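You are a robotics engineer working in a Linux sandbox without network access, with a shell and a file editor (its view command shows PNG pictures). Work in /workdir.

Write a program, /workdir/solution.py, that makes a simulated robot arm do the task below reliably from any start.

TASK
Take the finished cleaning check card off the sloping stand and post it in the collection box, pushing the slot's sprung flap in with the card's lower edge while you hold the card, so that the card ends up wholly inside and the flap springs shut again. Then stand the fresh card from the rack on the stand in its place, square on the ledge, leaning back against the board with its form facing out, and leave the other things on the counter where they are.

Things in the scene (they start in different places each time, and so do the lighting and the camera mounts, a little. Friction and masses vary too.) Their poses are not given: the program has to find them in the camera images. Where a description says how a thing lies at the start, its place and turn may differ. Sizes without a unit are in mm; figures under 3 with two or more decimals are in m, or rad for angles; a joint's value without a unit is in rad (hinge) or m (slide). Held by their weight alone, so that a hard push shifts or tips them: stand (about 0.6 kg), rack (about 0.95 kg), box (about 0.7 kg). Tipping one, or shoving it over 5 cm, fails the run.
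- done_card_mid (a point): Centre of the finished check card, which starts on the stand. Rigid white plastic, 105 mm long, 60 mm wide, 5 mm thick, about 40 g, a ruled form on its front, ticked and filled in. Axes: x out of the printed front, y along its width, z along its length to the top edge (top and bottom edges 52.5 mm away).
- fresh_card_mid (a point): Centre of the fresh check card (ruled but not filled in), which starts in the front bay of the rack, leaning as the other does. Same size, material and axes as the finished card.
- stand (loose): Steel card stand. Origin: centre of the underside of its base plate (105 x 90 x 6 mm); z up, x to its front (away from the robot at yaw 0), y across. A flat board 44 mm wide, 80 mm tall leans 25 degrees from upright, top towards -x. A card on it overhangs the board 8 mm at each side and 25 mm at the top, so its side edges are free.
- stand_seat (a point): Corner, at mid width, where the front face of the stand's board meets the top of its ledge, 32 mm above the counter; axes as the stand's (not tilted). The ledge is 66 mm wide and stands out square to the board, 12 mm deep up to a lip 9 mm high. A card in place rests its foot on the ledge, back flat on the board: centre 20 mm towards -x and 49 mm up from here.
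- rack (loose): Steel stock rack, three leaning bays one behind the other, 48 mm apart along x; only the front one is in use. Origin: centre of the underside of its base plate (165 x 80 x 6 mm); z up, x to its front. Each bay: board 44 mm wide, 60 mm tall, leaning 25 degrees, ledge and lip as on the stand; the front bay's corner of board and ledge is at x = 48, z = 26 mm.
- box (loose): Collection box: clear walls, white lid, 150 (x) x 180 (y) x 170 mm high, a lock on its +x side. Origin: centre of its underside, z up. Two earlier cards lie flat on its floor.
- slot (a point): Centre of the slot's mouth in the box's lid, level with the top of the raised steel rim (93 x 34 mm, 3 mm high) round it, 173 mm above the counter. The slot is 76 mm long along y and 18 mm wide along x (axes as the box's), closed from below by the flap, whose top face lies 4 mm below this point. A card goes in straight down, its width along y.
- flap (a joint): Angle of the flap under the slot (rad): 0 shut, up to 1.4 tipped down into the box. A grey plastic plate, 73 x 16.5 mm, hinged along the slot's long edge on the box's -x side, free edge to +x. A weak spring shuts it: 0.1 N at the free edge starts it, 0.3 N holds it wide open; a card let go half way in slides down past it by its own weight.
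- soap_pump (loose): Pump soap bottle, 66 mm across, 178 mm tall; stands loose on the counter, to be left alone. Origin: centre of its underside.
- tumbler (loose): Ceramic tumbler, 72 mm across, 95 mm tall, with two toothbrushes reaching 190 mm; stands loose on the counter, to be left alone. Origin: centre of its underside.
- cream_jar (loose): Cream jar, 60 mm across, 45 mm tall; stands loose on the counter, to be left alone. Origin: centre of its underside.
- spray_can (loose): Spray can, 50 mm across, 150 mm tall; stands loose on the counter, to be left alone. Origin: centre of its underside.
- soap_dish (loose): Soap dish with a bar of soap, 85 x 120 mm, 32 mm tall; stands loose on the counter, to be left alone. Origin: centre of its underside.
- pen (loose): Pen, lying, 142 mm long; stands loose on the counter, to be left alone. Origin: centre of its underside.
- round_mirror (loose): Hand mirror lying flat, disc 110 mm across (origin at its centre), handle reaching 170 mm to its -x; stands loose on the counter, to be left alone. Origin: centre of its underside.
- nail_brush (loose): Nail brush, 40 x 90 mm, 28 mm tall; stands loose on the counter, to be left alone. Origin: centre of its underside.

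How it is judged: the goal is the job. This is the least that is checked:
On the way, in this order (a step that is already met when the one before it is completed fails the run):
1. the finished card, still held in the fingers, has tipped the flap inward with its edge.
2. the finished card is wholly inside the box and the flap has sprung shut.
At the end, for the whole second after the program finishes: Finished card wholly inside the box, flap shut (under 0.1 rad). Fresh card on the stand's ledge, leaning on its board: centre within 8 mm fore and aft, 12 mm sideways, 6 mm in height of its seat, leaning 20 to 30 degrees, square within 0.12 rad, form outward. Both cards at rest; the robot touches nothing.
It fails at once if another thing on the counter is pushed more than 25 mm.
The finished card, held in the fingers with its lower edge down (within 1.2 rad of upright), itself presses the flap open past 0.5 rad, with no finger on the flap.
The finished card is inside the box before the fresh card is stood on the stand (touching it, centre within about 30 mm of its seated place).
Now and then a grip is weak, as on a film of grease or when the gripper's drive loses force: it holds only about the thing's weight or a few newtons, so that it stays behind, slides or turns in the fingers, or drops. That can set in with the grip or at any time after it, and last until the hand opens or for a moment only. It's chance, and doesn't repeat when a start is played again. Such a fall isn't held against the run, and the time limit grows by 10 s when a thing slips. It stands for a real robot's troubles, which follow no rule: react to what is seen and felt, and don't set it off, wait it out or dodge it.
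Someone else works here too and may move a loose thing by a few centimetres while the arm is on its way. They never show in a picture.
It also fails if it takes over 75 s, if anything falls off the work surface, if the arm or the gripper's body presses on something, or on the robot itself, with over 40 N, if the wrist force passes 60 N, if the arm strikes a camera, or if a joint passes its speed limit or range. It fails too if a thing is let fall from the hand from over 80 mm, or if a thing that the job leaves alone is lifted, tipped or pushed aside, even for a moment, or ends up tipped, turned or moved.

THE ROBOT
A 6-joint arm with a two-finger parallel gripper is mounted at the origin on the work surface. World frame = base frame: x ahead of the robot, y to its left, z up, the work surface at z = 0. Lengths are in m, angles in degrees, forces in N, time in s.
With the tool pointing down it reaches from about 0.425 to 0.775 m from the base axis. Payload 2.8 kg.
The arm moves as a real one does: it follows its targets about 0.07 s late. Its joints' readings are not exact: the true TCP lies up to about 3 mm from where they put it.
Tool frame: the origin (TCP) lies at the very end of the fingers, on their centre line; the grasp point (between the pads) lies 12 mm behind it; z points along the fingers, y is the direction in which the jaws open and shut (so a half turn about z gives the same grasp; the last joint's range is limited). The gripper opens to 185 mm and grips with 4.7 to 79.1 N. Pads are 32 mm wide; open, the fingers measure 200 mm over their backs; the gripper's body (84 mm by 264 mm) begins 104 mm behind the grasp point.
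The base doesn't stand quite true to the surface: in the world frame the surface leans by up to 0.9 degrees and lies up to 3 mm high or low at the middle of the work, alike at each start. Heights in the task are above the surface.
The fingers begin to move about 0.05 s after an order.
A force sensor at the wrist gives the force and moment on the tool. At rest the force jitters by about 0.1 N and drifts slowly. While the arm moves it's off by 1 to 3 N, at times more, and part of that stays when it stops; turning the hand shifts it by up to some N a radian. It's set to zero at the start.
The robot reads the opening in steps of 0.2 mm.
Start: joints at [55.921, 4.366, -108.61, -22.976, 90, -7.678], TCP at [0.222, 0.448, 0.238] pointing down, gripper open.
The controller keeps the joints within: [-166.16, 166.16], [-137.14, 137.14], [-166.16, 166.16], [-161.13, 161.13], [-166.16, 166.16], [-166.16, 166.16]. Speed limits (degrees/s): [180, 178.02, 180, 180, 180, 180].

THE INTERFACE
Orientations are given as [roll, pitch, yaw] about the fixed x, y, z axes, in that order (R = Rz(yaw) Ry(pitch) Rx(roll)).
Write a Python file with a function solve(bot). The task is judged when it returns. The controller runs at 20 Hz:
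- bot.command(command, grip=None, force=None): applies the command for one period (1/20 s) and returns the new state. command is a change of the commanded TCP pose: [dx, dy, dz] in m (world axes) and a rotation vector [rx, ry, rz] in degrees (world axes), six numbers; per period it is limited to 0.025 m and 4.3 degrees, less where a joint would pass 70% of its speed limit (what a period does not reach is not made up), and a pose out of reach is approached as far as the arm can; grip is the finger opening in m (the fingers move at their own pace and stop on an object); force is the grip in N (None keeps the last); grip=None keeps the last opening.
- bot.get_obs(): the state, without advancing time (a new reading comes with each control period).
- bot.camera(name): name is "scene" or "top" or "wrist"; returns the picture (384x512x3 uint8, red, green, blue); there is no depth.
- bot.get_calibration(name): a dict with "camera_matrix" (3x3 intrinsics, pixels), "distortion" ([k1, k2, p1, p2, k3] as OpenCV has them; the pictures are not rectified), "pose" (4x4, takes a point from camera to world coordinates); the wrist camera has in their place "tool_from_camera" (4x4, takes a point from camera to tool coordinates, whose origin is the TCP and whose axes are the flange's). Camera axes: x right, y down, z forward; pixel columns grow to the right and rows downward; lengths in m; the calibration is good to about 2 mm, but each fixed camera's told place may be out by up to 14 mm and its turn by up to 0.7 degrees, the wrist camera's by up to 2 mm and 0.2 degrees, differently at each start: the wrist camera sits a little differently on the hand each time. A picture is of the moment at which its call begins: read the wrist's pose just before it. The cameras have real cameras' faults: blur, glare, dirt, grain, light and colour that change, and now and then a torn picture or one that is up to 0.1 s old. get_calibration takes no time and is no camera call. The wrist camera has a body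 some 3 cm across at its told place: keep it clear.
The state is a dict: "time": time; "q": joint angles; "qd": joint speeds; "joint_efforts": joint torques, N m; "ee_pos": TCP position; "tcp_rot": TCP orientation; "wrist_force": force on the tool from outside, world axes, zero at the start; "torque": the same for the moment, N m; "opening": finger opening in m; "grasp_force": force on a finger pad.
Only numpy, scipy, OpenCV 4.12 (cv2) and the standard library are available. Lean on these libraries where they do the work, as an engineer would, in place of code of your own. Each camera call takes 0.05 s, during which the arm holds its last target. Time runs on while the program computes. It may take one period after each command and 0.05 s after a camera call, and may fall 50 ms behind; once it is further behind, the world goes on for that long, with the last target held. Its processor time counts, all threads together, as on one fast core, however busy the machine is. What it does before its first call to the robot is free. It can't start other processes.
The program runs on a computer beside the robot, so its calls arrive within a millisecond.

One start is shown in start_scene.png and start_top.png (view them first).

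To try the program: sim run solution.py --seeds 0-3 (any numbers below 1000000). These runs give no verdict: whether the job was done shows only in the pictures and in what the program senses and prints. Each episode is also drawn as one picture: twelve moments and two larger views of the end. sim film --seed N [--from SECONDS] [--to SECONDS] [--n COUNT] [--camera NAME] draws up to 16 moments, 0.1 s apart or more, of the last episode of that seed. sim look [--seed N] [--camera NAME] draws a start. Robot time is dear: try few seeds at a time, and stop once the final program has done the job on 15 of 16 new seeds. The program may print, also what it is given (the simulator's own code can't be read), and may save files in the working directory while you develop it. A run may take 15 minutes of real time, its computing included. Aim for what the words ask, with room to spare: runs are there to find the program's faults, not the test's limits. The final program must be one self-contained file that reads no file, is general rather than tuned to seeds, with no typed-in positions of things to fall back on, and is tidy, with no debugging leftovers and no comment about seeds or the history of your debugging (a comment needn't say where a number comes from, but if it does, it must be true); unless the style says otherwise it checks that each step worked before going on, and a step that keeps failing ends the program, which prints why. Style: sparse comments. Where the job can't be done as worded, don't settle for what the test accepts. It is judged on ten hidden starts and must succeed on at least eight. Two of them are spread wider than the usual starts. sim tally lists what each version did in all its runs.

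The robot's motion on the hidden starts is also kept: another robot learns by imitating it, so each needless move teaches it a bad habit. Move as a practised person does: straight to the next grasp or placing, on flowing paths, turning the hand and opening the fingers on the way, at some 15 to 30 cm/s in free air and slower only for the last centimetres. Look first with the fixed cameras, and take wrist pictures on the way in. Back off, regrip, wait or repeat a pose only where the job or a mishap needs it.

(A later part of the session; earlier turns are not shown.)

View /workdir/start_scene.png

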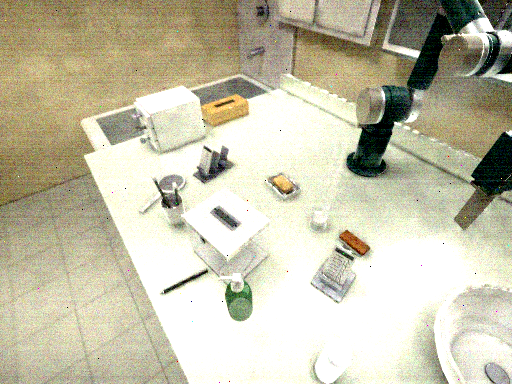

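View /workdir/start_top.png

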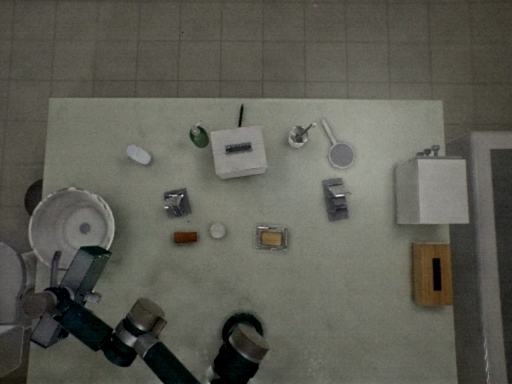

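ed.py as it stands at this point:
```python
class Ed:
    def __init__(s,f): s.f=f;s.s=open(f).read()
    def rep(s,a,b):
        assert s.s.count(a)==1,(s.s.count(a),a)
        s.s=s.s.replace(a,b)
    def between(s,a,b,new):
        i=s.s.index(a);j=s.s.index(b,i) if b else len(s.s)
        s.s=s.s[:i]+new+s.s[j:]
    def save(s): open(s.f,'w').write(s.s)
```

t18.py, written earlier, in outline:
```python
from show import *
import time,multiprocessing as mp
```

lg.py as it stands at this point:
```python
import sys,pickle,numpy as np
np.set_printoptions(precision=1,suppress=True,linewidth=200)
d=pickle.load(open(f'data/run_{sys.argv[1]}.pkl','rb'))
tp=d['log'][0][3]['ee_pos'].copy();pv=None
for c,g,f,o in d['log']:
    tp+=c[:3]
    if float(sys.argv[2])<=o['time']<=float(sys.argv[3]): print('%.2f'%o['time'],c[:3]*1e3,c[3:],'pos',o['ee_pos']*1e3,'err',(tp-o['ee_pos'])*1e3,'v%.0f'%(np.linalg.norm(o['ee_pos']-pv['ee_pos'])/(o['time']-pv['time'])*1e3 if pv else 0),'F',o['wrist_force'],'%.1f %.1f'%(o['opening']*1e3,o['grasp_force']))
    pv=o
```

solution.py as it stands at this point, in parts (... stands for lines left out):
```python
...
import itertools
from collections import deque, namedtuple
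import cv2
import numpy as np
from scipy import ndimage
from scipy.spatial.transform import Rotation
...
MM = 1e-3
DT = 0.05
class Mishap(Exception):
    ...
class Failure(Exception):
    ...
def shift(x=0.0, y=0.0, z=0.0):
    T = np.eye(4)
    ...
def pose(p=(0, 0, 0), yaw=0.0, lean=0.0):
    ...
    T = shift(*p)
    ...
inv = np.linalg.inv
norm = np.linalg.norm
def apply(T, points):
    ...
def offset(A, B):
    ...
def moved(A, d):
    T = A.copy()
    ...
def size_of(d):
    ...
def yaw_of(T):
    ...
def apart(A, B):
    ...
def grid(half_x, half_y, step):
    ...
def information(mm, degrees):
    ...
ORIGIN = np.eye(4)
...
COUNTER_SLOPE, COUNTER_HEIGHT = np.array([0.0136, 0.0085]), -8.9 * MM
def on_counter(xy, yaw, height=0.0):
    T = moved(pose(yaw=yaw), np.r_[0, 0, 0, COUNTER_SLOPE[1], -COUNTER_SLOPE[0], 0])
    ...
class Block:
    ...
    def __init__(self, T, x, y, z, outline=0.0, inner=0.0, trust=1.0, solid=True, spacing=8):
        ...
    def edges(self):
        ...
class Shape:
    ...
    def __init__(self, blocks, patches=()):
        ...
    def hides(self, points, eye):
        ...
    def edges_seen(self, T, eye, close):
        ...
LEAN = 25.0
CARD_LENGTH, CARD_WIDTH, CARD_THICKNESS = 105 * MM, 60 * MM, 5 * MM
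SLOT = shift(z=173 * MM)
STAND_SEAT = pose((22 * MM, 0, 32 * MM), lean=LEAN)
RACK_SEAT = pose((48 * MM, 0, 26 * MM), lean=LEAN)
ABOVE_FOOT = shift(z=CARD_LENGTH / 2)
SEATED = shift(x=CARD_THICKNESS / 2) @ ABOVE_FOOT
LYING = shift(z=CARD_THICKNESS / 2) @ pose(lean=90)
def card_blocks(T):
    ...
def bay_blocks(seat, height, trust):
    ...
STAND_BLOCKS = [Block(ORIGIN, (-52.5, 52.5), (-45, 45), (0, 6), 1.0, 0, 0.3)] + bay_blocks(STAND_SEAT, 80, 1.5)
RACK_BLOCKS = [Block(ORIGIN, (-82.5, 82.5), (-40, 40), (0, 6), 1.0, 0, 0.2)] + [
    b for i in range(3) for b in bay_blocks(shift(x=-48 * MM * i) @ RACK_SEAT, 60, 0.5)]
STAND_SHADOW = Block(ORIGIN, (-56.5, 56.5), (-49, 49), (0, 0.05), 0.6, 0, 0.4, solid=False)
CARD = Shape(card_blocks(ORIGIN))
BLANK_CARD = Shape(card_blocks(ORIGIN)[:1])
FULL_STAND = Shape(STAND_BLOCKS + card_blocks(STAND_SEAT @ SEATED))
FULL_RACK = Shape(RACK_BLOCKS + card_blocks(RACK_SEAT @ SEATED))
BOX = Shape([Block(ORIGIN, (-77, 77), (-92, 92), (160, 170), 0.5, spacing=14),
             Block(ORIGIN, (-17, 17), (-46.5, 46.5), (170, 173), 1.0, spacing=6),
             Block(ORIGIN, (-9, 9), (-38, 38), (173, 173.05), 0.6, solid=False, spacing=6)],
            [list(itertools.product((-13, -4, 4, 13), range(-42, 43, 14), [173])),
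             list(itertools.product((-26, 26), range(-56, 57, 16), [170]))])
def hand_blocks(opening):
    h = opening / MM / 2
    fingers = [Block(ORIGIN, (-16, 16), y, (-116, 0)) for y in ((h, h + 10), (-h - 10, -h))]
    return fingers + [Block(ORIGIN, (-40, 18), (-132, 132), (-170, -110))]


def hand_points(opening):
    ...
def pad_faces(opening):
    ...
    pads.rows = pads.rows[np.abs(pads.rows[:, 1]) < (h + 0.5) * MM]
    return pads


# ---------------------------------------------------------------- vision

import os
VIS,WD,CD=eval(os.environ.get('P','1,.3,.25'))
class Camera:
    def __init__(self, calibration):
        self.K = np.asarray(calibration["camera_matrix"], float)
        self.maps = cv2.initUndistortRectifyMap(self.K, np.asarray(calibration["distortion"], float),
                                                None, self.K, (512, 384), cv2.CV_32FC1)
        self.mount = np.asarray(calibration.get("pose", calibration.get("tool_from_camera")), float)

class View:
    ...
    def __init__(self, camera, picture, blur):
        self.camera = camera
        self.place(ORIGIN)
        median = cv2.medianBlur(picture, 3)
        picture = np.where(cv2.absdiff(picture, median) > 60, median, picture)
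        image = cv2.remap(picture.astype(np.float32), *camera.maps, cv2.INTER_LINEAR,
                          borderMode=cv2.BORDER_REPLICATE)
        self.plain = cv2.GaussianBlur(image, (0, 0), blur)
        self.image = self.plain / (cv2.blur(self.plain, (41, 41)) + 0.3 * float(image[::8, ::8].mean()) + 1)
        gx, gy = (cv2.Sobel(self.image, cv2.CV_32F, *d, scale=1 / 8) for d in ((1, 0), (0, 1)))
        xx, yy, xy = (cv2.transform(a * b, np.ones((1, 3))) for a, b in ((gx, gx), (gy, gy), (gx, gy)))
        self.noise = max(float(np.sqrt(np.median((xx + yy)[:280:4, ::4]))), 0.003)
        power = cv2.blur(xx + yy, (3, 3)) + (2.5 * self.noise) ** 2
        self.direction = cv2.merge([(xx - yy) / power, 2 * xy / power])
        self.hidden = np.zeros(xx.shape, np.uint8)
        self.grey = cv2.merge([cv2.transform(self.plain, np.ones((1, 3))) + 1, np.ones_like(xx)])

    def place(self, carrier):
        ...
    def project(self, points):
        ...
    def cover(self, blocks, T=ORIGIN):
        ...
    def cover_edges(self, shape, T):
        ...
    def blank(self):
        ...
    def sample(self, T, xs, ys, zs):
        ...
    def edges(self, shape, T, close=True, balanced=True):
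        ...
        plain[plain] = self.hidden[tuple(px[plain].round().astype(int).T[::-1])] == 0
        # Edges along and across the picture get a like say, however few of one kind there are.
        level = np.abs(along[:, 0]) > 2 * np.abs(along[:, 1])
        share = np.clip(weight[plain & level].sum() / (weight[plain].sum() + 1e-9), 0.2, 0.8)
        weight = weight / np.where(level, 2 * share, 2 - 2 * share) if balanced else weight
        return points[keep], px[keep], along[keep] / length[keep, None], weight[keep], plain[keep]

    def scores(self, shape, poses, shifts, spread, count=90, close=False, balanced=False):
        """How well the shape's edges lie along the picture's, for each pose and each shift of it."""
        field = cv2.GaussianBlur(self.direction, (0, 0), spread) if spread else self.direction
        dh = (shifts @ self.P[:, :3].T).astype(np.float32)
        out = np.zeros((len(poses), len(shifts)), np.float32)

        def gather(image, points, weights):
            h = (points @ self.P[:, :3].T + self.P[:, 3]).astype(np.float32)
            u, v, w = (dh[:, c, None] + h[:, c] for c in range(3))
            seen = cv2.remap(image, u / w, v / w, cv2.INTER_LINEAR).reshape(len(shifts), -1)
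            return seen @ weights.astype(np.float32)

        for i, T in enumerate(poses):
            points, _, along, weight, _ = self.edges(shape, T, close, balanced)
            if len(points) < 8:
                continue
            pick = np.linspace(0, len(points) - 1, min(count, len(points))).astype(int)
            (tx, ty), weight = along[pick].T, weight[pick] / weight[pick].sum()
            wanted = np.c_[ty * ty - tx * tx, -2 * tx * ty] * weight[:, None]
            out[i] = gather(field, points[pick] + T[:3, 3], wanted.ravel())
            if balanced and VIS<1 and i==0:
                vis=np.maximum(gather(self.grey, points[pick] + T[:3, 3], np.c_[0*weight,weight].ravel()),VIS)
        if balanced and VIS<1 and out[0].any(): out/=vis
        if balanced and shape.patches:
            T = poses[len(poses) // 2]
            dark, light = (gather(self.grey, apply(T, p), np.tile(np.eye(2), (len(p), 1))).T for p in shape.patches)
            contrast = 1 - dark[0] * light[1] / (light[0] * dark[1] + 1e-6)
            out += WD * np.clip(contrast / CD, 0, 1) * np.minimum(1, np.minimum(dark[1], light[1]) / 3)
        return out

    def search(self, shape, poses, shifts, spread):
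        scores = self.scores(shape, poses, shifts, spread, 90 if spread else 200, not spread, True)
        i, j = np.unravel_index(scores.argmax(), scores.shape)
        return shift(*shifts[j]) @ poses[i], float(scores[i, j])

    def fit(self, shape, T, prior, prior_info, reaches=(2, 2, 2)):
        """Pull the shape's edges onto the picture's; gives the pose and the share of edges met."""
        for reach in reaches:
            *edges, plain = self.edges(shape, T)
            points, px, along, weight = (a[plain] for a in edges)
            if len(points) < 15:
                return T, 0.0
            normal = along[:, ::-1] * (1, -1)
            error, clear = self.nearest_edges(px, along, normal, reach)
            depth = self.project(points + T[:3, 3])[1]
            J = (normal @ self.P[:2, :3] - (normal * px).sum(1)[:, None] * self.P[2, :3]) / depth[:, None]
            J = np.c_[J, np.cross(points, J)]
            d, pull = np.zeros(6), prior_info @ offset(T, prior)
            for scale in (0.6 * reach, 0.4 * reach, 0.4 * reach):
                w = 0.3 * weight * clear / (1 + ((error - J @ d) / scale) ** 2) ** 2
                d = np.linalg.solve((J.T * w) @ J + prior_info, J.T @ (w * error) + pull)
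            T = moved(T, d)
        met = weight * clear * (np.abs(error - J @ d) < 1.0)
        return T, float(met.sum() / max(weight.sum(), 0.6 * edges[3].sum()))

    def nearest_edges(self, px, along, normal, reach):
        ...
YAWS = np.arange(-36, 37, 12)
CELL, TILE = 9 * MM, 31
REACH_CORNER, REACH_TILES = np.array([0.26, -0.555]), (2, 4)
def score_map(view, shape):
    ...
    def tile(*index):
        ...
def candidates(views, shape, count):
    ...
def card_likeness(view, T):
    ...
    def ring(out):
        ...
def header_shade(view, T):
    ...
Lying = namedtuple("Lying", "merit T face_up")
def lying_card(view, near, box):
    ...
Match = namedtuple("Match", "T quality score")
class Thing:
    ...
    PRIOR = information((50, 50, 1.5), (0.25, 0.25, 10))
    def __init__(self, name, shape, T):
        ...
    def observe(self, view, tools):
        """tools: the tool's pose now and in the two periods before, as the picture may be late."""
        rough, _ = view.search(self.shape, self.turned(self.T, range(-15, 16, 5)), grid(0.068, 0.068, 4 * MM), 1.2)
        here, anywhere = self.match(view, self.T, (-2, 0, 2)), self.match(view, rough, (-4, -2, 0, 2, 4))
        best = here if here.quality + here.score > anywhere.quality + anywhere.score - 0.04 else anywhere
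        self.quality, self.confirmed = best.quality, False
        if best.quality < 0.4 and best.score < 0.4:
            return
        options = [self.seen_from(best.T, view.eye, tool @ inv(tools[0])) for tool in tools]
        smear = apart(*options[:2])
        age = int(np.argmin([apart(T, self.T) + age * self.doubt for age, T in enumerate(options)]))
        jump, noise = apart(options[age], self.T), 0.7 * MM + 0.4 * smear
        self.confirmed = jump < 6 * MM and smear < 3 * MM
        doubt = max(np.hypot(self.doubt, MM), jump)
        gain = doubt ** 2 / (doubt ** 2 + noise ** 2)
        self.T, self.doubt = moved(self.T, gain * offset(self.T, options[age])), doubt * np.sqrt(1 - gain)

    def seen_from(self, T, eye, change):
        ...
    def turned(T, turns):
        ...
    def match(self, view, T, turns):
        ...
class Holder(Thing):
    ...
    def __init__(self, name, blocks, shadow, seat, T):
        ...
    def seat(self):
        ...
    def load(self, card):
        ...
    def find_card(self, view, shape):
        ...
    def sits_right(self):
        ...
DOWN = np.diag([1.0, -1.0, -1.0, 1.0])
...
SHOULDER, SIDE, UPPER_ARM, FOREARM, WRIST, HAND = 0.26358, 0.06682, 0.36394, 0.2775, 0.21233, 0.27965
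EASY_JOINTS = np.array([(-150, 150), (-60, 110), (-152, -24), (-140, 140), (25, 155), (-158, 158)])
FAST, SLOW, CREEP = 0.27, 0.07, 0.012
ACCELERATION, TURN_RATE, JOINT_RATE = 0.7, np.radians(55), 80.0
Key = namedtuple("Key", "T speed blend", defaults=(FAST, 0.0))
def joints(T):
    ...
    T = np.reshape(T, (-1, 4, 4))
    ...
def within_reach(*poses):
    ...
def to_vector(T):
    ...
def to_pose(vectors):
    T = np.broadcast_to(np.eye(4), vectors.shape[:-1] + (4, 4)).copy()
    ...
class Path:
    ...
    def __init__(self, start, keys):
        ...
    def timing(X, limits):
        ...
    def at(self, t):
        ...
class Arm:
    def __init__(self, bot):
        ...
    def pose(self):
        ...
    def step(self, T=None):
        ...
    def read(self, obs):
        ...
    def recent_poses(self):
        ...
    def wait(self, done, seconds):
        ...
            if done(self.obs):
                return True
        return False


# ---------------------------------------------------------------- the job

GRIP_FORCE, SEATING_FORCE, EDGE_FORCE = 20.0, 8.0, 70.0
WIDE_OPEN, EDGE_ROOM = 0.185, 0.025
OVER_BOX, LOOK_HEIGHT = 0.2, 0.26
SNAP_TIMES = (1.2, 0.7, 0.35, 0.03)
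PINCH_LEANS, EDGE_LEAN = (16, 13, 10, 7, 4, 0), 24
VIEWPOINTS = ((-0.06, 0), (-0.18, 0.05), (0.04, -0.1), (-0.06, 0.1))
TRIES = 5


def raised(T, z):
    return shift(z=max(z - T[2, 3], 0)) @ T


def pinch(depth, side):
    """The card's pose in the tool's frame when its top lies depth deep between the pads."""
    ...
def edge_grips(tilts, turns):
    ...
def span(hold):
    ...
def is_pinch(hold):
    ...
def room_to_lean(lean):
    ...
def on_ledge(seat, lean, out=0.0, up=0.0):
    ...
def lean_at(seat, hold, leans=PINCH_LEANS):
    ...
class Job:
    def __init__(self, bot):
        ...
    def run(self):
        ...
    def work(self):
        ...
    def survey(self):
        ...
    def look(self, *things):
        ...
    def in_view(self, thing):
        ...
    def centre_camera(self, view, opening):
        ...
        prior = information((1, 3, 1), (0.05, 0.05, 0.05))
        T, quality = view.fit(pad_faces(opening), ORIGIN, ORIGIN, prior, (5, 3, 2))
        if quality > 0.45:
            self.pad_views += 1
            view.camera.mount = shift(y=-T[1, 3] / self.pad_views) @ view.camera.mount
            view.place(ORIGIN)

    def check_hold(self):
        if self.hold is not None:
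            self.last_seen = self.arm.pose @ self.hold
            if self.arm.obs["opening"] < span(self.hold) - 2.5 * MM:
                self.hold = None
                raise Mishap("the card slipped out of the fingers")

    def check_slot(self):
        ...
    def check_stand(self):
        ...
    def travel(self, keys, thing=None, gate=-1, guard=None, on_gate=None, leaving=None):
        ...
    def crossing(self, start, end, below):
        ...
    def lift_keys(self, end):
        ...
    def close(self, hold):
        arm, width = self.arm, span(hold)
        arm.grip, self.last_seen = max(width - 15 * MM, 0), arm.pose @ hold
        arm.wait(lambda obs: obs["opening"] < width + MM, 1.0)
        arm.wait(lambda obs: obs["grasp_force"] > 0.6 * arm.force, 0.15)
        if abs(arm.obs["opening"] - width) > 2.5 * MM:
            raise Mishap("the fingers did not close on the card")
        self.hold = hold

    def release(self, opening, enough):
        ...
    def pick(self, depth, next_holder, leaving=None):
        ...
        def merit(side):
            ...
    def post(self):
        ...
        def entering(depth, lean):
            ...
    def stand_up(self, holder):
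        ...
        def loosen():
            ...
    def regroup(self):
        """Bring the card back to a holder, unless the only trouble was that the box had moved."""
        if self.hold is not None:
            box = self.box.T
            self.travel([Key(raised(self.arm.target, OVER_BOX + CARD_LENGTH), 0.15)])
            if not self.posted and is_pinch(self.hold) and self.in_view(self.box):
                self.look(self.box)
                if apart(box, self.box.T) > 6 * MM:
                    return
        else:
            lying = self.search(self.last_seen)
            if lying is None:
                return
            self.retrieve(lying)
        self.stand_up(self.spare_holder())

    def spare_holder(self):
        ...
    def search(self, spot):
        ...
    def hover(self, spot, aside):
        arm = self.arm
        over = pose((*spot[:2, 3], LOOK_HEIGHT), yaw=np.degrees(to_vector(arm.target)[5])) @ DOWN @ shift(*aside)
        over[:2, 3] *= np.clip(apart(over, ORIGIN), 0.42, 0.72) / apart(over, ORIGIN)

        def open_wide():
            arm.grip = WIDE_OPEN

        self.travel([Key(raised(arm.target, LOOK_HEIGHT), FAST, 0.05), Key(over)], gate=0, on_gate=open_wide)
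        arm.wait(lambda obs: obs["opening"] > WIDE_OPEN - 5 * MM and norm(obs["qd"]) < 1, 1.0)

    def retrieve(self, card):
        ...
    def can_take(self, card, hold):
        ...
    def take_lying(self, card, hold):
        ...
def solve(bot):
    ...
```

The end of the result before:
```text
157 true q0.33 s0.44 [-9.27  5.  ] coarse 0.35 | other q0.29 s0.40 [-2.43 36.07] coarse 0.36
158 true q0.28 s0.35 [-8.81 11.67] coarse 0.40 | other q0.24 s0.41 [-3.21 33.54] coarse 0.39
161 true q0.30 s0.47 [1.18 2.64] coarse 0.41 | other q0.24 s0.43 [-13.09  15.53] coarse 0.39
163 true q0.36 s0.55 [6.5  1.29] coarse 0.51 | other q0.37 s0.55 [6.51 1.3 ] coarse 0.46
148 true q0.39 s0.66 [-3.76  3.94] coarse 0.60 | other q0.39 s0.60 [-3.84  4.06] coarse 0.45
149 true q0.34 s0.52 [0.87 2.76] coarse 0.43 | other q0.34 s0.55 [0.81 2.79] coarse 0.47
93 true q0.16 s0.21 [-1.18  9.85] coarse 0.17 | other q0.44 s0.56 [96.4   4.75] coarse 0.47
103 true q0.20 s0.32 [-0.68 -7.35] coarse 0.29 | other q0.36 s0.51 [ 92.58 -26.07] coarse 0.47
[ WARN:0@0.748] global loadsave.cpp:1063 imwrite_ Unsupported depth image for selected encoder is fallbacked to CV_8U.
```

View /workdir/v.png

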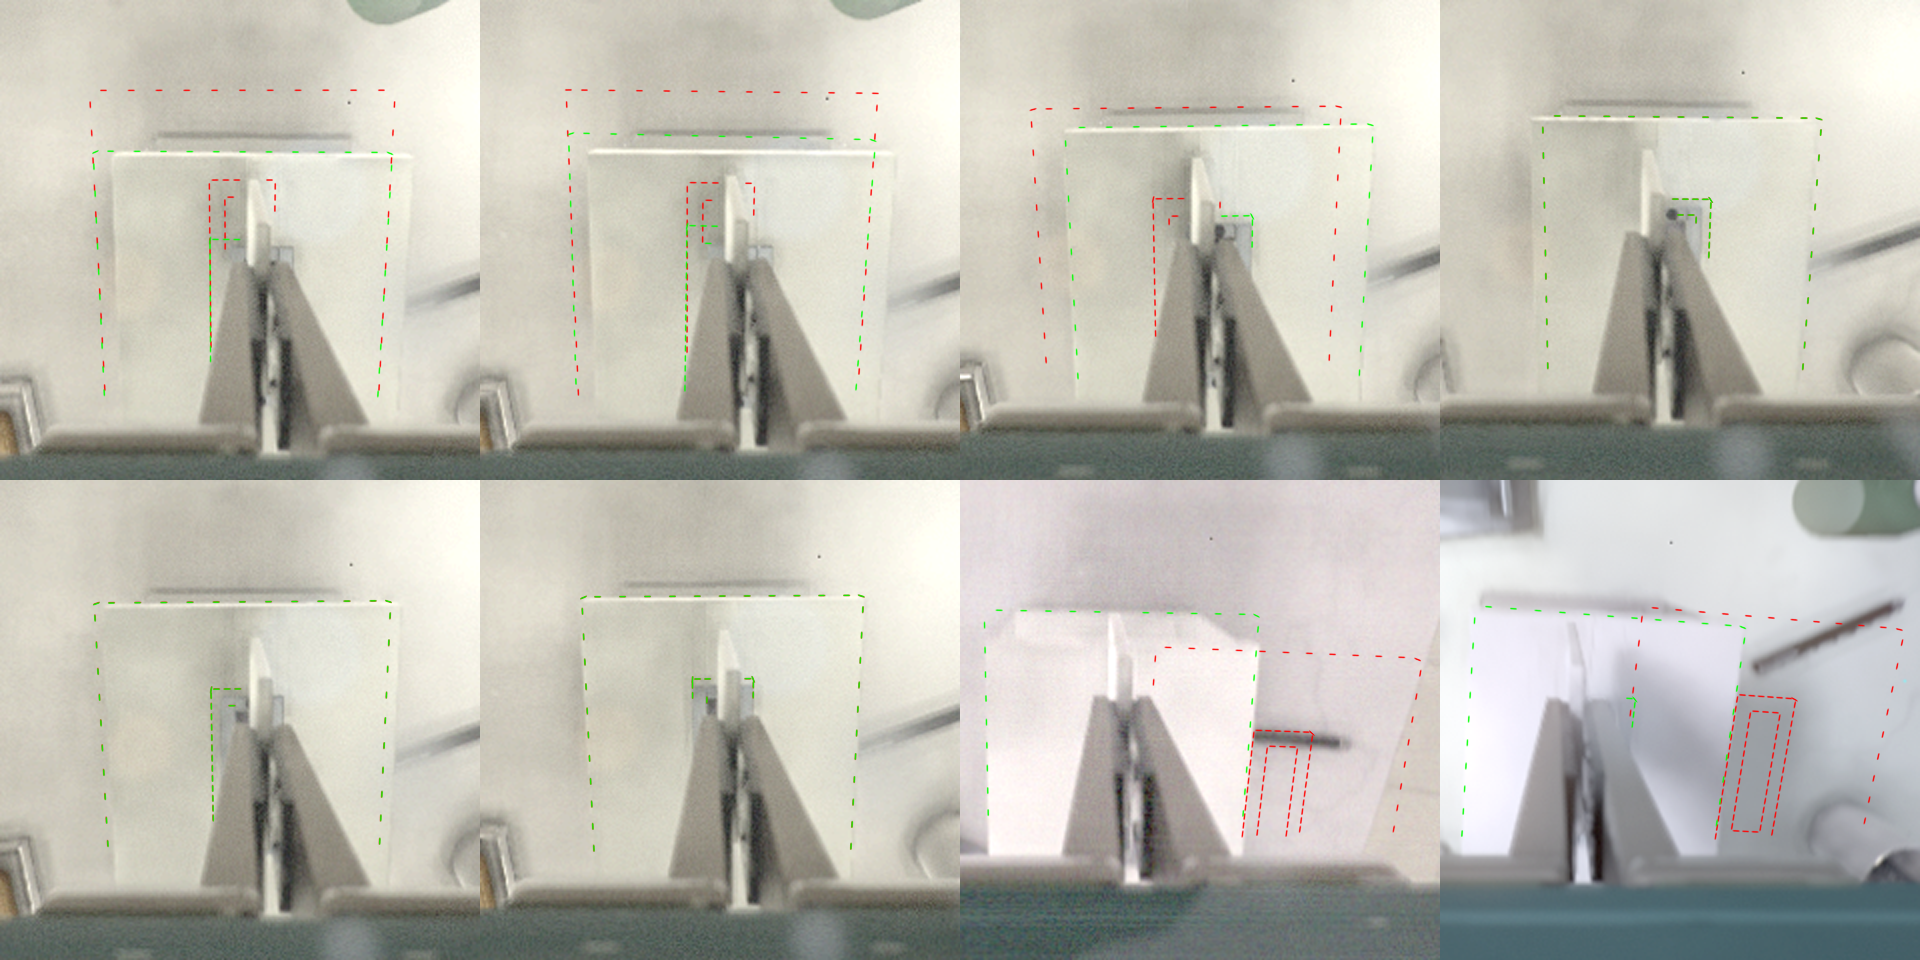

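```bash
cd /workdir && cat > e8.py <<'E'
from ed import Ed
e=Ed('solution.py')
e.rep("for y in ((h, h + 10), (-h - 10, -h))]","for y in ((h - 1, h + FM), (-h - FM, 1 - h))]")
e.rep("VIS,WD,CD=eval(os.environ.get('P','1,.3,.25'))","VIS,WD,CD,FM,PEN,TH=eval(os.environ.get('P','.6,.3,.25,12,2,.75'))")
e.between("        best = here if here.quality","        options = [",'''        # The further a match is from where the thing was thought to be, the better it has to be.
        merit, best = max(((m.quality + m.score - PEN * apart(m.T, self.T), m) for m in (here, anywhere)),
                          key=lambda pair: pair[0])
        self.quality, self.confirmed = best.quality, False
        self.merit=merit
        if merit < TH:
            return
''')
e.save()
E
python3 e8.py; for P in .6,.3,.25,10,2,.75 .6,.3,.25,13,2,.75 .6,.3,.25,13,2,.85 .6,.3,.25,13,3,.9 1,.3,.25,13,2,.8; do echo $P; P=$P python3 t18.py BOX; done; P=.6,.3,.25,13,2,.85 python3 t18.py FULL_STAND FULL_RACK EMPTY_STAND
```

```text
.6,.3,.25,10,2,.75
BOX last 29 none/right/wrong [0.004, 0.983, 0.013] ms 65 wrong: 18@23.5#163(3)
BOX early 72 none/right/wrong [0.12, 0.866, 0.014] ms 65 wrong: 14@5.7#93(1) 18@12.7#148(1) 18@21.5#157(1) 18@21.6#158(2) 18@21.8#159(1) 18@22.2#161(2)
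.6,.3,.25,13,2,.75
BOX last 29 none/right/wrong [0.026, 0.974, 0.0] ms 64 wrong:
BOX early 72 none/right/wrong [0.193, 0.795, 0.012] ms 66 wrong: 14@5.7#93(1) 15@4.9#103(1) 18@12.7#148(1) 18@21.5#157(1) 18@21.6#158(1) 18@21.8#159(1) 22@5.5#216(1)
.6,.3,.25,13,2,.85
BOX last 29 none/right/wrong [0.047, 0.953, 0.0] ms 64 wrong:
BOX early 72 none/right/wrong [0.248, 0.747, 0.005] ms 66 wrong: 14@5.7#93(1) 18@21.6#158(1) 22@5.5#216(1)
.6,.3,.25,13,3,.9
BOX last 29 none/right/wrong [0.065, 0.935, 0.0] ms 63 wrong:
BOX early 72 none/right/wrong [0.273, 0.727, 0.0] ms 63 wrong:
1,.3,.25,13,2,.8
BOX last 29 none/right/wrong [0.073, 0.927, 0.0] ms 58 wrong:
BOX early 72 none/right/wrong [0.276, 0.722, 0.002] ms 59 wrong: 22@5.5#216(1)
EMPTY_STAND last 19 none/right/wrong [0.053, 0.947, 0.0] ms 64 wrong:
EMPTY_STAND early 47 none/right/wrong [0.059, 0.941, 0.0] ms 62 wrong:
FULL_RACK last 24 none/right/wrong [0.01, 0.99, 0.0] ms 79 wrong:
FULL_RACK early 56 none/right/wrong [0.047, 0.953, 0.0] ms 80 wrong:
FULL_STAND last 31 none/right/wrong [0.0, 1.0, 0.0] ms 62 wrong:
FULL_STAND early 80 none/right/wrong [0.152, 0.847, 0.002] ms 63 wrong: 15@1.7#100(1)
```

```bash
cd /workdir && cat > e9.py <<'E'
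from ed import Ed
e=Ed('solution.py')
e.between("import os\nVIS","class Camera:","")
e.rep("((h - 1, h + FM), (-h - FM, 1 - h))","((h - 1, h + 12), (-h - 12, 1 - h))")
e.rep("PEN * apart","2 * apart");e.rep("merit < TH","merit < 0.82")
e.between("    def scores(self, shape","    def fit(self, shape",'''    def gather(self, image, points, shifts, weights):
        """For each shift of the points, weighted sums of a two-channel image's values at them."""
        h = (points @ self.P[:, :3].T + self.P[:, 3]).astype(np.float32)
        dh = (shifts @ self.P[:, :3].T).astype(np.float32)
        u, v, w = (dh[:, c, None] + h[:, c] for c in range(3))
        values = cv2.remap(image, u / w, v / w, cv2.INTER_LINEAR)
        return values.reshape(len(shifts), -1) @ weights.astype(np.float32)

    def scores(self, shape, poses, shifts, spread, count, close=False, balanced=False):
        """How well the shape's edges lie along the picture's, for each pose and each shift of it."""
        field = cv2.GaussianBlur(self.direction, (0, 0), spread) if spread else self.direction
        out = np.zeros((len(poses), len(shifts)), np.float32)
        for i, T in enumerate(poses):
            points, _, along, weight, _ = self.edges(shape, T, close, balanced)
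            if len(points) >= 8:
                pick = np.linspace(0, len(points) - 1, min(count, len(points))).astype(int)
                (tx, ty), weight = along[pick].T, weight[pick] / weight[pick].sum()
                wanted = np.c_[ty * ty - tx * tx, -2 * tx * ty] * weight[:, None]
                out[i] = self.gather(field, points[pick] + T[:3, 3], shifts, wanted.ravel())
        return out

    def search(self, shape, poses, shifts, spread):
        """The best pose and its score, allowing for hidden edges and counting the shape's patches."""
        scores = self.scores(shape, poses, shifts, spread, 90 if spread else 200, not spread, True)
        T = poses[len(poses) // 2]
        points, _, _, weight, _ = self.edges(shape, T, not spread)
        if len(points) >= 8:
            share = np.outer(weight[::3], (0, 1)).ravel() / weight[::3].sum()
            scores /= np.maximum(self.gather(self.grey, points[::3] + T[:3, 3], shifts, share), 0.6)
        if shape.patches:
            (dark, n), (light, m) = (self.gather(self.grey, apply(T, p), shifts, np.tile(np.eye(2), (len(p), 1))).T
                                     for p in shape.patches)
            contrast = 1 - dark * m / (light * n + 1e-6)
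            scores += 0.3 * np.clip(4 * contrast, 0, 1) * np.minimum(np.minimum(n, m) / 3, 1)
        i, j = np.unravel_index(scores.argmax(), scores.shape)
        return shift(*shifts[j]) @ poses[i], float(scores[i, j])

''')
e.rep('''        self.grey = cv2.merge(''','''        # Brightness, and a one where it counts; both are zero where the picture is hidden.
        self.grey = cv2.merge(''')
e.rep('''            self.travel([Key(raised(self.arm.target, OVER_BOX + CARD_LENGTH), 0.15)])
            if not self.posted and is_pinch(self.hold) and self.in_view(self.box):
                self.look(self.box)
''','''            above = raised(self.arm.target, OVER_BOX + CARD_LENGTH)
            self.travel([Key(above, 0.15, 0.02), Key(above @ shift(x=-0.06), 0.15)])
            if not self.posted and is_pinch(self.hold):
                self.arm.wait(still, 0.5)
                self.look(self.box)
''')
e.rep('''        arm.wait(lambda obs: obs["opening"] > WIDE_OPEN - 5 * MM and norm(obs["qd"]) < 1, 1.0)''','''        arm.wait(still, 0.5)''')
e.rep('''def raised(T, z):''','''def still(obs):
    return norm(obs["qd"]) < 2


def raised(T, z):''')
e.rep('''if self.arm.obs["opening"] < span(self.hold) - 2.5 * MM:''','''if not self.fits(self.hold):''')
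e.rep('''        if abs(arm.obs["opening"] - width) > 2.5 * MM:''','''        if not self.fits(hold):''')
e.rep('''    def check_hold(self):''','''    def fits(self, hold):
        """Whether the opening is the card's; its narrow edges sink a little into the pads."""
        return abs(self.arm.obs["opening"] - span(hold)) < (2.5 if is_pinch(hold) else 6) * MM

    def check_hold(self):''')
e.rep("20.0, 8.0, 70.0","20.0, 8.0, 50.0")
e.save()
E
python3 e9.py; python3 t18.py; python3 - <<'E'
from t18 import *
for n,x in enumerate(D):
    if x['back']==0:
        o=one(n)[0]
        if o.count(0)>1: print(n,x['s'],x['k'],x['p']['obs']['time'],o)
E
cp data/run_1[2678].pkl /tmp; python3 lg.py 12 19.5 22 | cut -c1-160;  python3 lg.py 12 25.5 27.2 | cut -c1-160; python3 lg.py 12 39.8 41.6 | cut -c1-160
```

```bash
cd /workdir && sim film --seed 12 --from 18 --to 48 --n 16
```

```text
BOX last 29 none/right/wrong [0.047, 0.953, 0.0] ms 64 wrong:
BOX early 72 none/right/wrong [0.215, 0.773, 0.012] ms 66 wrong: 14@5.7#93(1) 18@12.7#148(1) 18@21.6#158(1) 18@21.8#159(2) 18@22.4#162(1) 22@5.5#216(1)
EMPTY_STAND last 19 none/right/wrong [0.053, 0.947, 0.0] ms 66 wrong:
EMPTY_STAND early 47 none/right/wrong [0.045, 0.955, 0.0] ms 65 wrong:
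FULL_RACK last 24 none/right/wrong [0.005, 0.995, 0.0] ms 86 wrong:
FULL_RACK early 56 none/right/wrong [0.036, 0.962, 0.002] ms 83 wrong: 22@9.0#220(1)
FULL_STAND last 31 none/right/wrong [0.0, 1.0, 0.0] ms 67 wrong:
FULL_STAND early 80 none/right/wrong [0.139, 0.861, 0.0] ms 66 wrong:
81 12 EMPTY_STAND 14.6917 [0, 0, 0, 0, 0, 0, 0, 0]
149 18 BOX 13.7167 [1, 0, 1, 0, 0, 0, 1, 1]
163 18 BOX 23.4667 [0, 0, 1, 0, 0, 0, 0, 0]
19.53 [ 0.  0. -6.] [-0.  0. -0.] pos [ 519.8 -316.6   47.7] err [ -1.3   2.  -10.2] v121 F [-0.6 -0.4  0.3] 85.1 0.0
19.58 [ 0.  0. -6.] [-0.  0. -0.] pos [ 519.8 -316.6   41.7] err [ -1.3   2.1 -10.1] v121 F [-0.2 -0.5  0.2] 85.1 0.0
19.63 [ 0.  0. -6.] [-0.  0. -0.] pos [ 519.8 -316.6   35.6] err [ -1.3   2.1 -10.1] v121 F [-0.  -0.4  0.5] 85.1 0.0
19.68 [ 0.   0.  -5.8] [-0.  0. -0.] pos [ 519.8 -316.6   29.6] err [-1.3  2.1 -9.8] v121 F [ 0.1 -0.1  0.4] 85.1 0.0
19.73 [ 0.   0.  -4.8] [-0.  0. -0.] pos [ 519.7 -316.6   23.6] err [-1.2  2.  -8.7] v119 F [ 0.2 -0.4  0.1] 85.1 0.0
19.78 [ 0.   0.  -3.3] [-0.  0. -0.] pos [ 519.6 -316.3   18.2] err [-1.1  1.8 -6.5] v110 F [-0.3 -1.2 -0.5] 85.1 0.0
19.83 [ 0.   0.  -2.1] [-0.  0. -0.] pos [ 519.3 -315.8   13.6] err [-0.8  1.2 -4.1] v91 F [ 0.3 -0.4 -0.8] 85.1 0.0
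19.88 [ 0.   0.  -1.6] [-0.  0. -0.] pos [ 518.9 -315.3   10.5] err [-0.4  0.7 -2.6] v63 F [-0.4 -0.4 -0.8] 85.1 0.0
19.93 [ 0.   0.  -1.5] [-0.  0. -0.] pos [ 518.8 -315.1    8.8] err [-0.3  0.5 -2.3] v35 F [-0.1 -0.2 -0.1] 85.1 0.0
19.98 [ 0.   0.  -1.5] [-0.  0. -0.] pos [ 519.  -315.1    7.8] err [-0.5  0.5 -2.9] v20 F [-0.1 -0.2  0.2] 85.1 0.0
20.03 [ 0.   0.  -1.5] [-0.  0. -0.] pos [ 519.2 -315.2    6.9] err [-0.7  0.6 -3.4] v20 F [-0.2  0.3  0.7] 85.1 0.0
20.08 [ 0.   0.  -1.5] [-0.  0. -0.] pos [ 519.3 -315.1    5.6] err [-0.8  0.6 -3.7] v25 F [-0.1 -0.   0.9] 85.1 0.0
20.13 [ 0.   0.  -1.3] [-0.  0. -0.] pos [ 519.2 -315.     4.1] err [-0.7  0.4 -3.4] v31 F [-0.1 -0.3  0.6] 85.1 0.0
20.18 [ 0.  0. -1.] [-0.  0. -0.] pos [ 519.  -314.8    2.5] err [-0.5  0.2 -2.7] v33 F [ 0.2 -0.2  0.3] 85.1 0.0
20.23 [ 0.   0.  -0.6] [-0.  0. -0.] pos [ 518.8 -314.6    1.1] err [-0.3  0.  -2. ] v29 F [ 0.4 -0.3  0.2] 85.1 0.0
20.28 [ 0.   0.  -0.4] [-0.  0. -0.] pos [ 518.7 -314.4    0.1] err [-0.2 -0.1 -1.3] v21 F [ 0.2 -0.2  0.2] 85.1 0.0
20.33 [ 0.   0.  -0.3] [-0.  0. -0.] pos [ 518.6 -314.4   -0.5] err [-0.1 -0.2 -1.1] v11 F [ 0.1 -0.4  0.2] 85.1 0.0
20.38 [ 0.   0.  -0.3] [-0.  0. -0.] pos [ 518.7 -314.4   -0.7] err [-0.2 -0.2 -1.1] v5 F [-0.1 -0.3  0.2] 85.1 0.0
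20.43 [ 0.   0.  -0.3] [-0.  0. -0.] pos [ 518.8 -314.5   -0.9] err [-0.3 -0.1 -1.3] v3 F [ 0.  -0.4  0.3] 85.1 0.0
20.48 [ 0.   0.  -0.3] [-0.  0. -0.] pos [ 518.8 -314.5   -1. ] err [-0.3 -0.1 -1.4] v4 F [ 0.1 -0.2  0.3] 85.1 0.0
20.53 [ 0.   0.  -0.3] [-0.  0. -0.] pos [ 518.8 -314.5   -1.3] err [-0.3 -0.1 -1.4] v6 F [ 0.1 -0.1  0.2] 85.1 0.0
20.58 [ 0.   0.  -0.3] [-0.  0. -0.] pos [ 518.8 -314.5   -1.7] err [-0.3 -0.1 -1.4] v7 F [-0.  -0.   0.3] 85.1 0.0
20.63 [ 0.   0.  -0.3] [-0.  0. -0.] pos [ 518.7 -314.4   -2. ] err [-0.3 -0.2 -1.3] v7 F [-0.  -0.2  0. ] 85.1 0.0
20.68 [ 0.   0.  -0.3] [-0.  0. -0.] pos [ 518.7 -314.4   -2.4] err [-0.2 -0.2 -1.3] v7 F [-0.1 -0.2  0.2] 85.1 0.0
20.73 [ 0.   0.  -0.3] [-0.  0. -0.] pos [ 518.7 -314.4   -2.7] err [-0.2 -0.2 -1.2] v7 F [ 0.1 -0.2  0.2] 85.1 0.0
20.78 [ 0.   0.  -0.3] [-0.  0. -0.] pos [ 518.7 -314.3   -3.1] err [-0.2 -0.2 -1.2] v7 F [ 0.1 -0.3  0.2] 85.1 0.0
20.83 [ 0.   0.  -0.3] [-0.  0. -0.] pos [ 518.7 -314.3   -3.4] err [-0.2 -0.2 -1.2] v6 F [-0.1 -0.4  0.1] 85.1 0.0
20.88 [ 0.   0.  -0.3] [-0.  0. -0.] pos [ 518.7 -314.3   -3.7] err [-0.2 -0.2 -1.2] v6 F [-0.2 -0.3  0.1] 85.1 0.0
20.93 [ 0.   0.  -0.3] [-0.  0. -0.] pos [ 518.7 -314.3   -4. ] err [-0.2 -0.2 -1.1] v6 F [-0.3  0.1  0.2] 85.1 0.0
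20.98 [ 0.   0.  -0.3] [-0.  0. -0.] pos [ 518.7 -314.3   -4.3] err [-0.2 -0.2 -1.2] v5 F [-2.   1.7  5. ] 85.1 2.3
21.03 [0.2 0.2 1.7] [0.1 0.  0. ] pos [ 518.7 -314.4   -4.3] err [-0.   0.   0.6] v1 F [-5.   4.7 10.5] 85.1 5.1
21.08 [0. 0. 0.] [0. 0. 0.] pos [ 518.7 -314.4   -4.3] err [-0.   0.   0.6] v0 F [-5.5  4.1 10.6] 85.1 5.2
21.13 [0. 0. 0.] [0. 0. 0.] pos [ 518.5 -314.7   -4.3] err [0.2 0.3 0.6] v8 F [-4.9 -2.4  7.7] 81.0 3.6
21.18 [0. 0. 0.] [0. 0. 0.] pos [ 518.4 -314.7   -4.3] err [0.3 0.3 0.6] v1 F [-5.4 -2.3  7.4] 73.5 3.7
21.23 [0. 0. 0.] [0. 0. 0.] pos [ 518.4 -314.7   -4.4] err [0.3 0.3 0.6] v0 F [-5.2 -2.3  6.8] 64.7 3.4
21.28 [0. 0. 0.] [0. 0. 0.] pos [ 518.4 -314.7   -4.4] err [0.3 0.3 0.6] v0 F [-5.2 -2.7  6.4] 59.3 70.5
21.33 [0. 0. 0.] [0. 0. 0.] pos [ 518.5 -314.7   -4.4] err [0.3 0.3 0.6] v0 F [-4.4 -2.7  6.1] 59.3 70.6
21.38 [0.  0.  0.2] [-0. -0. -0.] pos [ 518.5 -314.7   -4.4] err [0.3 0.3 0.9] v0 F [-4.3 -2.7  6.1] 59.3 70.5
21.43 [0.  0.  1.1] [-0.  0. -0.] pos [ 518.4 -314.7   -4.4] err [0.3 0.3 1.9] v1 F [-2.8 -3.6  6.1] 59.3 71.2
21.48 [0.  0.  2.1] [-0. -0.  0.] pos [ 518.2 -314.2   -4.3] err [ 0.5 -0.2  3.9] v11 F [ 1.  -1.3  1.2] 59.3 70.7
21.53 [0.  0.  2.7] [-0. -0.  0.] pos [ 517.6 -313.1   -3.7] err [ 1.2 -1.2  6.1] v27 F [ 0.   0.2 -1.7] 59.3 70.0
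21.58 [0.  0.  2.9] [-0. -0.  0.] pos [ 517.1 -312.7   -1.7] err [ 1.6 -1.6  6.9] v43 F [-0.4 -0.3 -1.4] 59.3 70.0
21.63 [0.  0.  3.5] [-0. -0.  0.] pos [ 517.  -312.7    1.6] err [ 1.7 -1.7  7.1] v66 F [-0.4 -0.7 -0.2] 59.3 70.0
21.68 [0.  0.  4.9] [-0. -0.  0.] pos [ 516.8 -312.5    5.4] err [ 1.9 -1.9  8.2] v76 F [-0.2 -1.1 -0.7] 59.3 70.0
21.73 [0.  0.  6.6] [-0. -0.  0.] pos [ 516.4 -312.2    9.9] err [ 2.3 -2.2 10.4] v91 F [-0.6 -0.6 -1.7] 59.3 70.0
21.78 [0.  0.  8.4] [-0. -0.  0.] pos [ 516.3 -312.1   16. ] err [ 2.4 -2.2 12.7] v122 F [-0.8 -0.5 -0.9] 59.3 70.0
21.83 [ 0.   0.  10.2] [-0.  0. -0.] pos [ 516.3 -312.1   23.8] err [ 2.4 -2.2 15. ] v156 F [-0.2 -1.  -1.4] 59.3 70.0
21.88 [ 0.   0.1 11.8] [-0.  0. -0.] pos [ 516.3 -312.1   33.3] err [ 2.5 -2.2 17.3] v190 F [ 0.2 -0.1 -1.5] 59.3 70.0
21.93 [ 0.   0.4 12.9] [-0.  0. -0.] pos [ 516.3 -312.1   44.6] err [ 2.5 -1.8 19. ] v225 F [ 0.3 -0.1 -0.5] 59.3 70.0
21.98 [ 0.   1.1 13.4] [-0.   0.  -0.1] pos [ 516.3 -312.1   57.4] err [ 2.5 -0.7 19.6] v256 F [-0.1  1.  -0.2] 59.3 70.0
25.53 [ 0.   0.  -0.3] [ 0. -0.  0.] pos [525.2   2.2 185.7] err [-0.3 -0.5 -1.2] v5 F [-0.3  0.2  0.1] 85.1 0.0
25.58 [ 0.   0.  -0.3] [ 0. -0.  0.] pos [525.3   2.1 185.5] err [-0.3 -0.4 -1.3] v5 F [-0.2  0.3  0.3] 85.1 0.0
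25.63 [ 0.   0.  -0.3] [ 0. -0.  0.] pos [525.3   2.  185.3] err [-0.4 -0.4 -1.4] v5 F [-0.1  0.2  0.2] 85.1 0.0
25.68 [ 0.   0.  -0.3] [ 0. -0.  0.] pos [525.3   2.  184.9] err [-0.4 -0.4 -1.3] v7 F [-0.4  0.3  0.4] 85.1 0.0
25.73 [ 0.   0.  -0.3] [ 0. -0.  0.] pos [525.3   2.  184.6] err [-0.3 -0.4 -1.3] v7 F [-0.4  0.4  0.1] 85.1 0.0
25.78 [ 0.   0.  -0.3] [ 0. -0.  0.] pos [525.3   2.  184.3] err [-0.3 -0.4 -1.3] v7 F [-0.5  0.3  0.2] 85.1 0.0
25.83 [ 0.   0.  -0.3] [ 0. -0.  0.] pos [525.3   2.  183.9] err [-0.3 -0.4 -1.2] v7 F [-0.3  0.4  0.1] 85.1 0.0
25.88 [ 0.   0.  -0.3] [ 0. -0.  0.] pos [525.2   2.  183.6] err [-0.3 -0.4 -1.2] v7 F [-0.5  0.4  0.2] 85.1 0.0
25.93 [ 0.   0.  -0.3] [ 0. -0.  0.] pos [525.2   2.  183.3] err [-0.3 -0.4 -1.2] v7 F [-0.4  0.5  0.2] 85.1 0.0
25.98 [ 0.   0.  -0.3] [ 0. -0.  0.] pos [525.2   2.  183. ] err [-0.3 -0.4 -1.2] v6 F [-0.3  0.4  0.3] 85.1 0.0
26.03 [ 0.   0.  -0.3] [ 0. -0.  0.] pos [525.2   2.  182.6] err [-0.3 -0.4 -1.1] v6 F [-0.5  0.4  0.2] 85.1 0.0
26.08 [ 0.   0.  -0.3] [ 0. -0.  0.] pos [525.2   2.  182.3] err [-0.3 -0.4 -1.1] v6 F [-0.3  0.4  0.2] 85.1 0.0
26.13 [ 0.   0.  -0.3] [ 0. -0.  0.] pos [525.2   2.1 182. ] err [-0.3 -0.4 -1.1] v6 F [-0.1  0.2  0.3] 85.1 0.0
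26.18 [ 0.   0.  -0.3] [ 0. -0.  0.] pos [525.2   2.1 181.7] err [-0.3 -0.4 -1.1] v6 F [-0.2  0.3  0.4] 85.1 0.0
26.23 [ 0.   0.  -0.2] [ 0. -0.  0.] pos [525.2   2.1 181.4] err [-0.3 -0.4 -1.1] v6 F [-0.2  0.2  0.3] 85.1 0.0
26.28 [ 0.   0.  -0.2] [ 0. -0.  0.] pos [525.2   2.1 181.2] err [-0.3 -0.4 -1. ] v6 F [-0.2 -0.1  0.3] 85.1 0.0
26.33 [ 0.   0.  -0.2] [ 0. -0.  0.] pos [525.2   2.1 181. ] err [-0.2 -0.4 -0.9] v4 F [-0.3  0.1  0.4] 85.1 0.0
26.38 [ 0.   0.  -0.2] [ 0. -0.  0.] pos [525.2   2.1 180.8] err [-0.2 -0.4 -0.9] v3 F [-0.1  0.   0.3] 85.1 0.0
26.43 [ 0.   0.  -0.2] [ 0. -0.  0.] pos [525.2   2.1 180.7] err [-0.3 -0.4 -0.9] v3 F [-0.1 -0.1  0.1] 85.1 0.0
26.48 [ 0.   0.  -0.2] [ 0. -0.  0.] pos [525.2   2.1 180.6] err [-0.3 -0.4 -1. ] v2 F [-0.2  0.   0.2] 85.1 0.0
26.53 [ 0.   0.  -0.2] [ 0. -0.  0.] pos [525.3   2.  180.4] err [-0.3 -0.4 -1. ] v3 F [-0.1  0.   0.3] 85.1 0.0
26.58 [ 0.   0.  -0.2] [ 0. -0.  0.] pos [525.2   2.1 180.3] err [-0.3 -0.4 -1. ] v3 F [-0.2  0.1  0.2] 85.1 0.0
26.63 [ 0.   0.  -0.1] [ 0. -0.  0.] pos [525.2   2.1 180.1] err [-0.3 -0.4 -0.9] v3 F [-0.2  0.1  0.4] 85.1 0.0
26.68 [ 0.   0.  -0.1] [ 0. -0.  0.] pos [525.2   2.1 180. ] err [-0.3 -0.4 -0.8] v3 F [-0.3  0.   0.2] 85.1 0.0
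26.73 [0. 0. 0.] [0. 0. 0.] pos [525.2   2.1 179.9] err [-0.2 -0.4 -0.7] v2 F [-0.4  0.   0.3] 85.1 0.0
26.78 [0. 0. 0.] [0. 0. 0.] pos [525.2   2.1 179.8] err [-0.2 -0.4 -0.7] v1 F [-0.4  0.1  0.2] 81.0 0.0
26.83 [0. 0. 0.] [0. 0. 0.] pos [525.2   2.1 179.9] err [-0.3 -0.4 -0.7] v1 F [-0.2  0.   0.3] 73.3 0.0
26.88 [0. 0. 0.] [0. 0. 0.] pos [525.2   2.1 179.9] err [-0.3 -0.4 -0.7] v0 F [-0.3  0.1  0.3] 64.7 0.0
26.93 [0. 0. 0.] [0. 0. 0.] pos [525.2   2.1 179.9] err [-0.2 -0.4 -0.7] v0 F [-0.7  0.1  0.1] 58.0 70.1
26.98 [0. 0. 0.] [0. 0. 0.] pos [525.2   2.1 179.8] err [-0.2 -0.4 -0.7] v0 F [-0.3  0.2  0. ] 57.6 70.0
27.03 [0.  0.  0.2] [ 0. -0.  0.] pos [525.2   2.1 179.9] err [-0.2 -0.4 -0.5] v0 F [-0.4  0.2  0.2] 57.4 70.0
27.08 [0.  0.  0.3] [ 0. -0.  0.] pos [525.2   2.1 179.9] err [-0.2 -0.4 -0.2] v0 F [-0.4  0.2  0.1] 57.4 70.0
27.13 [0.  0.  1.1] [-0.  0.  0.] pos [525.2   2.1 179.8] err [-0.2 -0.4  0.9] v0 F [-0.4  0.2  0.2] 57.4 70.0
27.18 [0.  0.  2.6] [-0. -0.  0.] pos [525.1   2.2 179.9] err [-0.1 -0.5  3.5] v3 F [ 0.6 -1.   2.9] 57.4 70.0
39.83 [ 0.   0.  -0.6] [ 0. -0. -0.] pos [ 349.4 -218.9   15.9] err [-0.4 -0.5 -1.7] v25 F [ 0.2  0.5 -0. ] 85.1 0.0
39.88 [ 0.   0.  -0.3] [ 0. -0. -0.] pos [ 349.3 -218.8   15.1] err [-0.3 -0.6 -1.3] v17 F [-0.1  0.6 -0.2] 85.1 0.0
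39.92 [ 0.   0.  -0.3] [ 0. -0. -0.] pos [ 349.2 -218.9   14.7] err [-0.3 -0.6 -1.1] v9 F [-0.2  0.6 -0.2] 85.1 0.0
39.98 [ 0.   0.  -0.3] [ 0. -0. -0.] pos [ 349.2 -219.    14.4] err [-0.3 -0.4 -1.2] v5 F [-0.3  0.7  0.2] 85.1 0.0
40.02 [ 0.   0.  -0.3] [ 0. -0. -0.] pos [ 349.3 -219.1   14.2] err [-0.3 -0.3 -1.3] v5 F [0.1 0.6 0.2] 85.1 0.0
40.08 [ 0.   0.  -0.3] [ 0. -0. -0.] pos [ 349.3 -219.2   14. ] err [-0.3 -0.2 -1.3] v5 F [-0.1  0.6  0.1] 85.1 0.0
40.12 [ 0.   0.  -0.3] [ 0. -0. -0.] pos [ 349.3 -219.2   13.7] err [-0.3 -0.3 -1.3] v6 F [-0.4  0.5  0.2] 85.1 0.0
40.17 [ 0.   0.  -0.3] [ 0. -0. -0.] pos [ 349.3 -219.2   13.4] err [-0.3 -0.3 -1.3] v6 F [-0.2  0.6  0.1] 85.1 0.0
40.23 [ 0.   0.  -0.3] [ 0. -0. -0.] pos [ 349.3 -219.1   13. ] err [-0.3 -0.3 -1.3] v7 F [-0.3  0.6  0.2] 85.1 0.0
40.27 [ 0.   0.  -0.3] [ 0. -0. -0.] pos [ 349.2 -219.1   12.7] err [-0.3 -0.3 -1.2] v7 F [-0.6  0.5  0.1] 85.1 0.0
40.33 [ 0.   0.  -0.3] [ 0. -0. -0.] pos [ 349.2 -219.1   12.3] err [-0.3 -0.4 -1.2] v7 F [-0.3  0.4 -0.1] 85.1 0.0
40.38 [ 0.   0.  -0.3] [ 0. -0. -0.] pos [ 349.2 -219.1   12. ] err [-0.3 -0.4 -1.2] v6 F [-0.1  0.3  0. ] 85.1 0.0
40.42 [ 0.   0.  -0.3] [ 0. -0. -0.] pos [ 349.2 -219.    11.7] err [-0.3 -0.4 -1.2] v6 F [-0.2  0.5 -0.2] 85.1 0.0
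40.48 [ 0.   0.  -0.3] [ 0. -0. -0.] pos [ 349.2 -219.    11.4] err [-0.3 -0.4 -1.1] v6 F [-0.3  0.2 -0.2] 85.1 0.0
40.52 [ 0.   0.  -0.3] [ 0. -0. -0.] pos [ 349.2 -219.    11.1] err [-0.3 -0.4 -1.1] v6 F [-0.   0.3  0.1] 85.1 0.0
40.58 [ 0.   0.  -0.3] [ 0. -0. -0.] pos [ 349.2 -219.    10.8] err [-0.3 -0.4 -1.1] v6 F [-0.1  0.3  0.2] 85.1 0.0
40.62 [ 0.   0.  -0.3] [ 0. -0. -0.] pos [ 349.2 -219.    10.5] err [-0.3 -0.4 -1.1] v6 F [-0.3  0.5  0.3] 85.1 0.0
40.67 [ 0.   0.  -0.2] [ 0. -0. -0.] pos [ 349.2 -219.    10.2] err [-0.3 -0.4 -1.1] v6 F [-0.3  0.6  0.1] 85.1 0.0
40.73 [ 0.   0.  -0.2] [ 0. -0. -0.] pos [ 349.2 -219.     9.9] err [-0.2 -0.5 -1. ] v5 F [-0.2  0.5  0.1] 85.1 0.0
40.77 [ 0.   0.  -0.2] [ 0. -0. -0.] pos [ 349.2 -218.9    9.7] err [-0.2 -0.5 -0.9] v4 F [-0.3  0.6  0.2] 85.1 0.0
40.83 [ 0.   0.  -0.2] [ 0. -0. -0.] pos [ 349.2 -218.9    9.6] err [-0.2 -0.5 -0.9] v3 F [-0.3  0.6 -0. ] 85.1 0.0
40.88 [ 0.   0.  -0.2] [ 0. -0. -0.] pos [ 349.2 -219.     9.4] err [-0.2 -0.5 -0.9] v3 F [-0.   0.7 -0. ] 85.1 0.0
40.92 [ 0.   0.  -0.2] [ 0. -0. -0.] pos [ 349.2 -219.     9.3] err [-0.3 -0.5 -1. ] v3 F [-0.3  0.7  0.2] 85.1 0.0
40.98 [ 0.   0.  -0.2] [ 0. -0. -0.] pos [ 349.2 -219.     9.2] err [-0.3 -0.4 -1. ] v3 F [-0.2  0.8  0.1] 85.1 0.0
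41.02 [ 0.   0.  -0.2] [ 0. -0. -0.] pos [ 349.2 -219.     9. ] err [-0.2 -0.4 -1. ] v3 F [-0.1  0.8  0.2] 85.1 0.0
41.08 [ 0.   0.  -0.1] [ 0. -0. -0.] pos [ 349.2 -219.     8.9] err [-0.2 -0.5 -0.9] v3 F [-0.1  0.6  0.1] 85.1 0.0
41.12 [ 0.   0.  -0.1] [ 0. -0. -0.] pos [ 349.2 -218.9    8.7] err [-0.2 -0.5 -0.8] v3 F [-0.2  0.6  0.2] 85.1 0.0
41.17 [0. 0. 0.] [0. 0. 0.] pos [ 349.2 -218.9    8.6] err [-0.2 -0.5 -0.7] v2 F [-0.2  0.7 -0.1] 85.1 0.0
41.23 [0. 0. 0.] [0. 0. 0.] pos [ 349.2 -218.9    8.6] err [-0.2 -0.5 -0.7] v1 F [-0.2  0.6  0.1] 81.0 0.0
41.27 [0. 0. 0.] [0. 0. 0.] pos [ 349.2 -218.9    8.6] err [-0.2 -0.5 -0.7] v0 F [-0.1  0.6  0.2] 73.3 0.0
41.33 [0. 0. 0.] [0. 0. 0.] pos [ 349.2 -218.9    8.6] err [-0.2 -0.5 -0.7] v0 F [-0.2  0.7  0.1] 64.7 0.0
41.38 [0. 0. 0.] [0. 0. 0.] pos [ 349.2 -218.9    8.6] err [-0.2 -0.5 -0.7] v0 F [-0.1  0.8  0. ] 56.3 70.6
41.42 [0. 0. 0.] [0. 0. 0.] pos [ 350.5 -220.    10. ] err [-1.5  0.6 -2.1] v43 F [ 3.1 -4.6  9.2] 50.1 4.8
41.48 [0. 0. 0.] [0. 0. 0.] pos [ 351.  -220.6   10.7] err [-2.   1.1 -2.8] v21 F [ 0.3 -2.5 17.5] 46.8 8.8
41.52 [0. 0. 0.] [0. 0. 0.] pos [ 351.1 -220.7   10.8] err [-2.1  1.3 -2.9] v4 F [-0.1 -2.2 18.4] 45.6 9.6
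41.58 [0.  0.  0.4] [-0. -0.  0.] pos [ 351.1 -220.7   10.8] err [-2.1  1.3 -2.5] v0 F [-0.7 -1.6 18.8] 45.3 10.0
```

```text
picture: /workdir/pics/part_4_12.png
```

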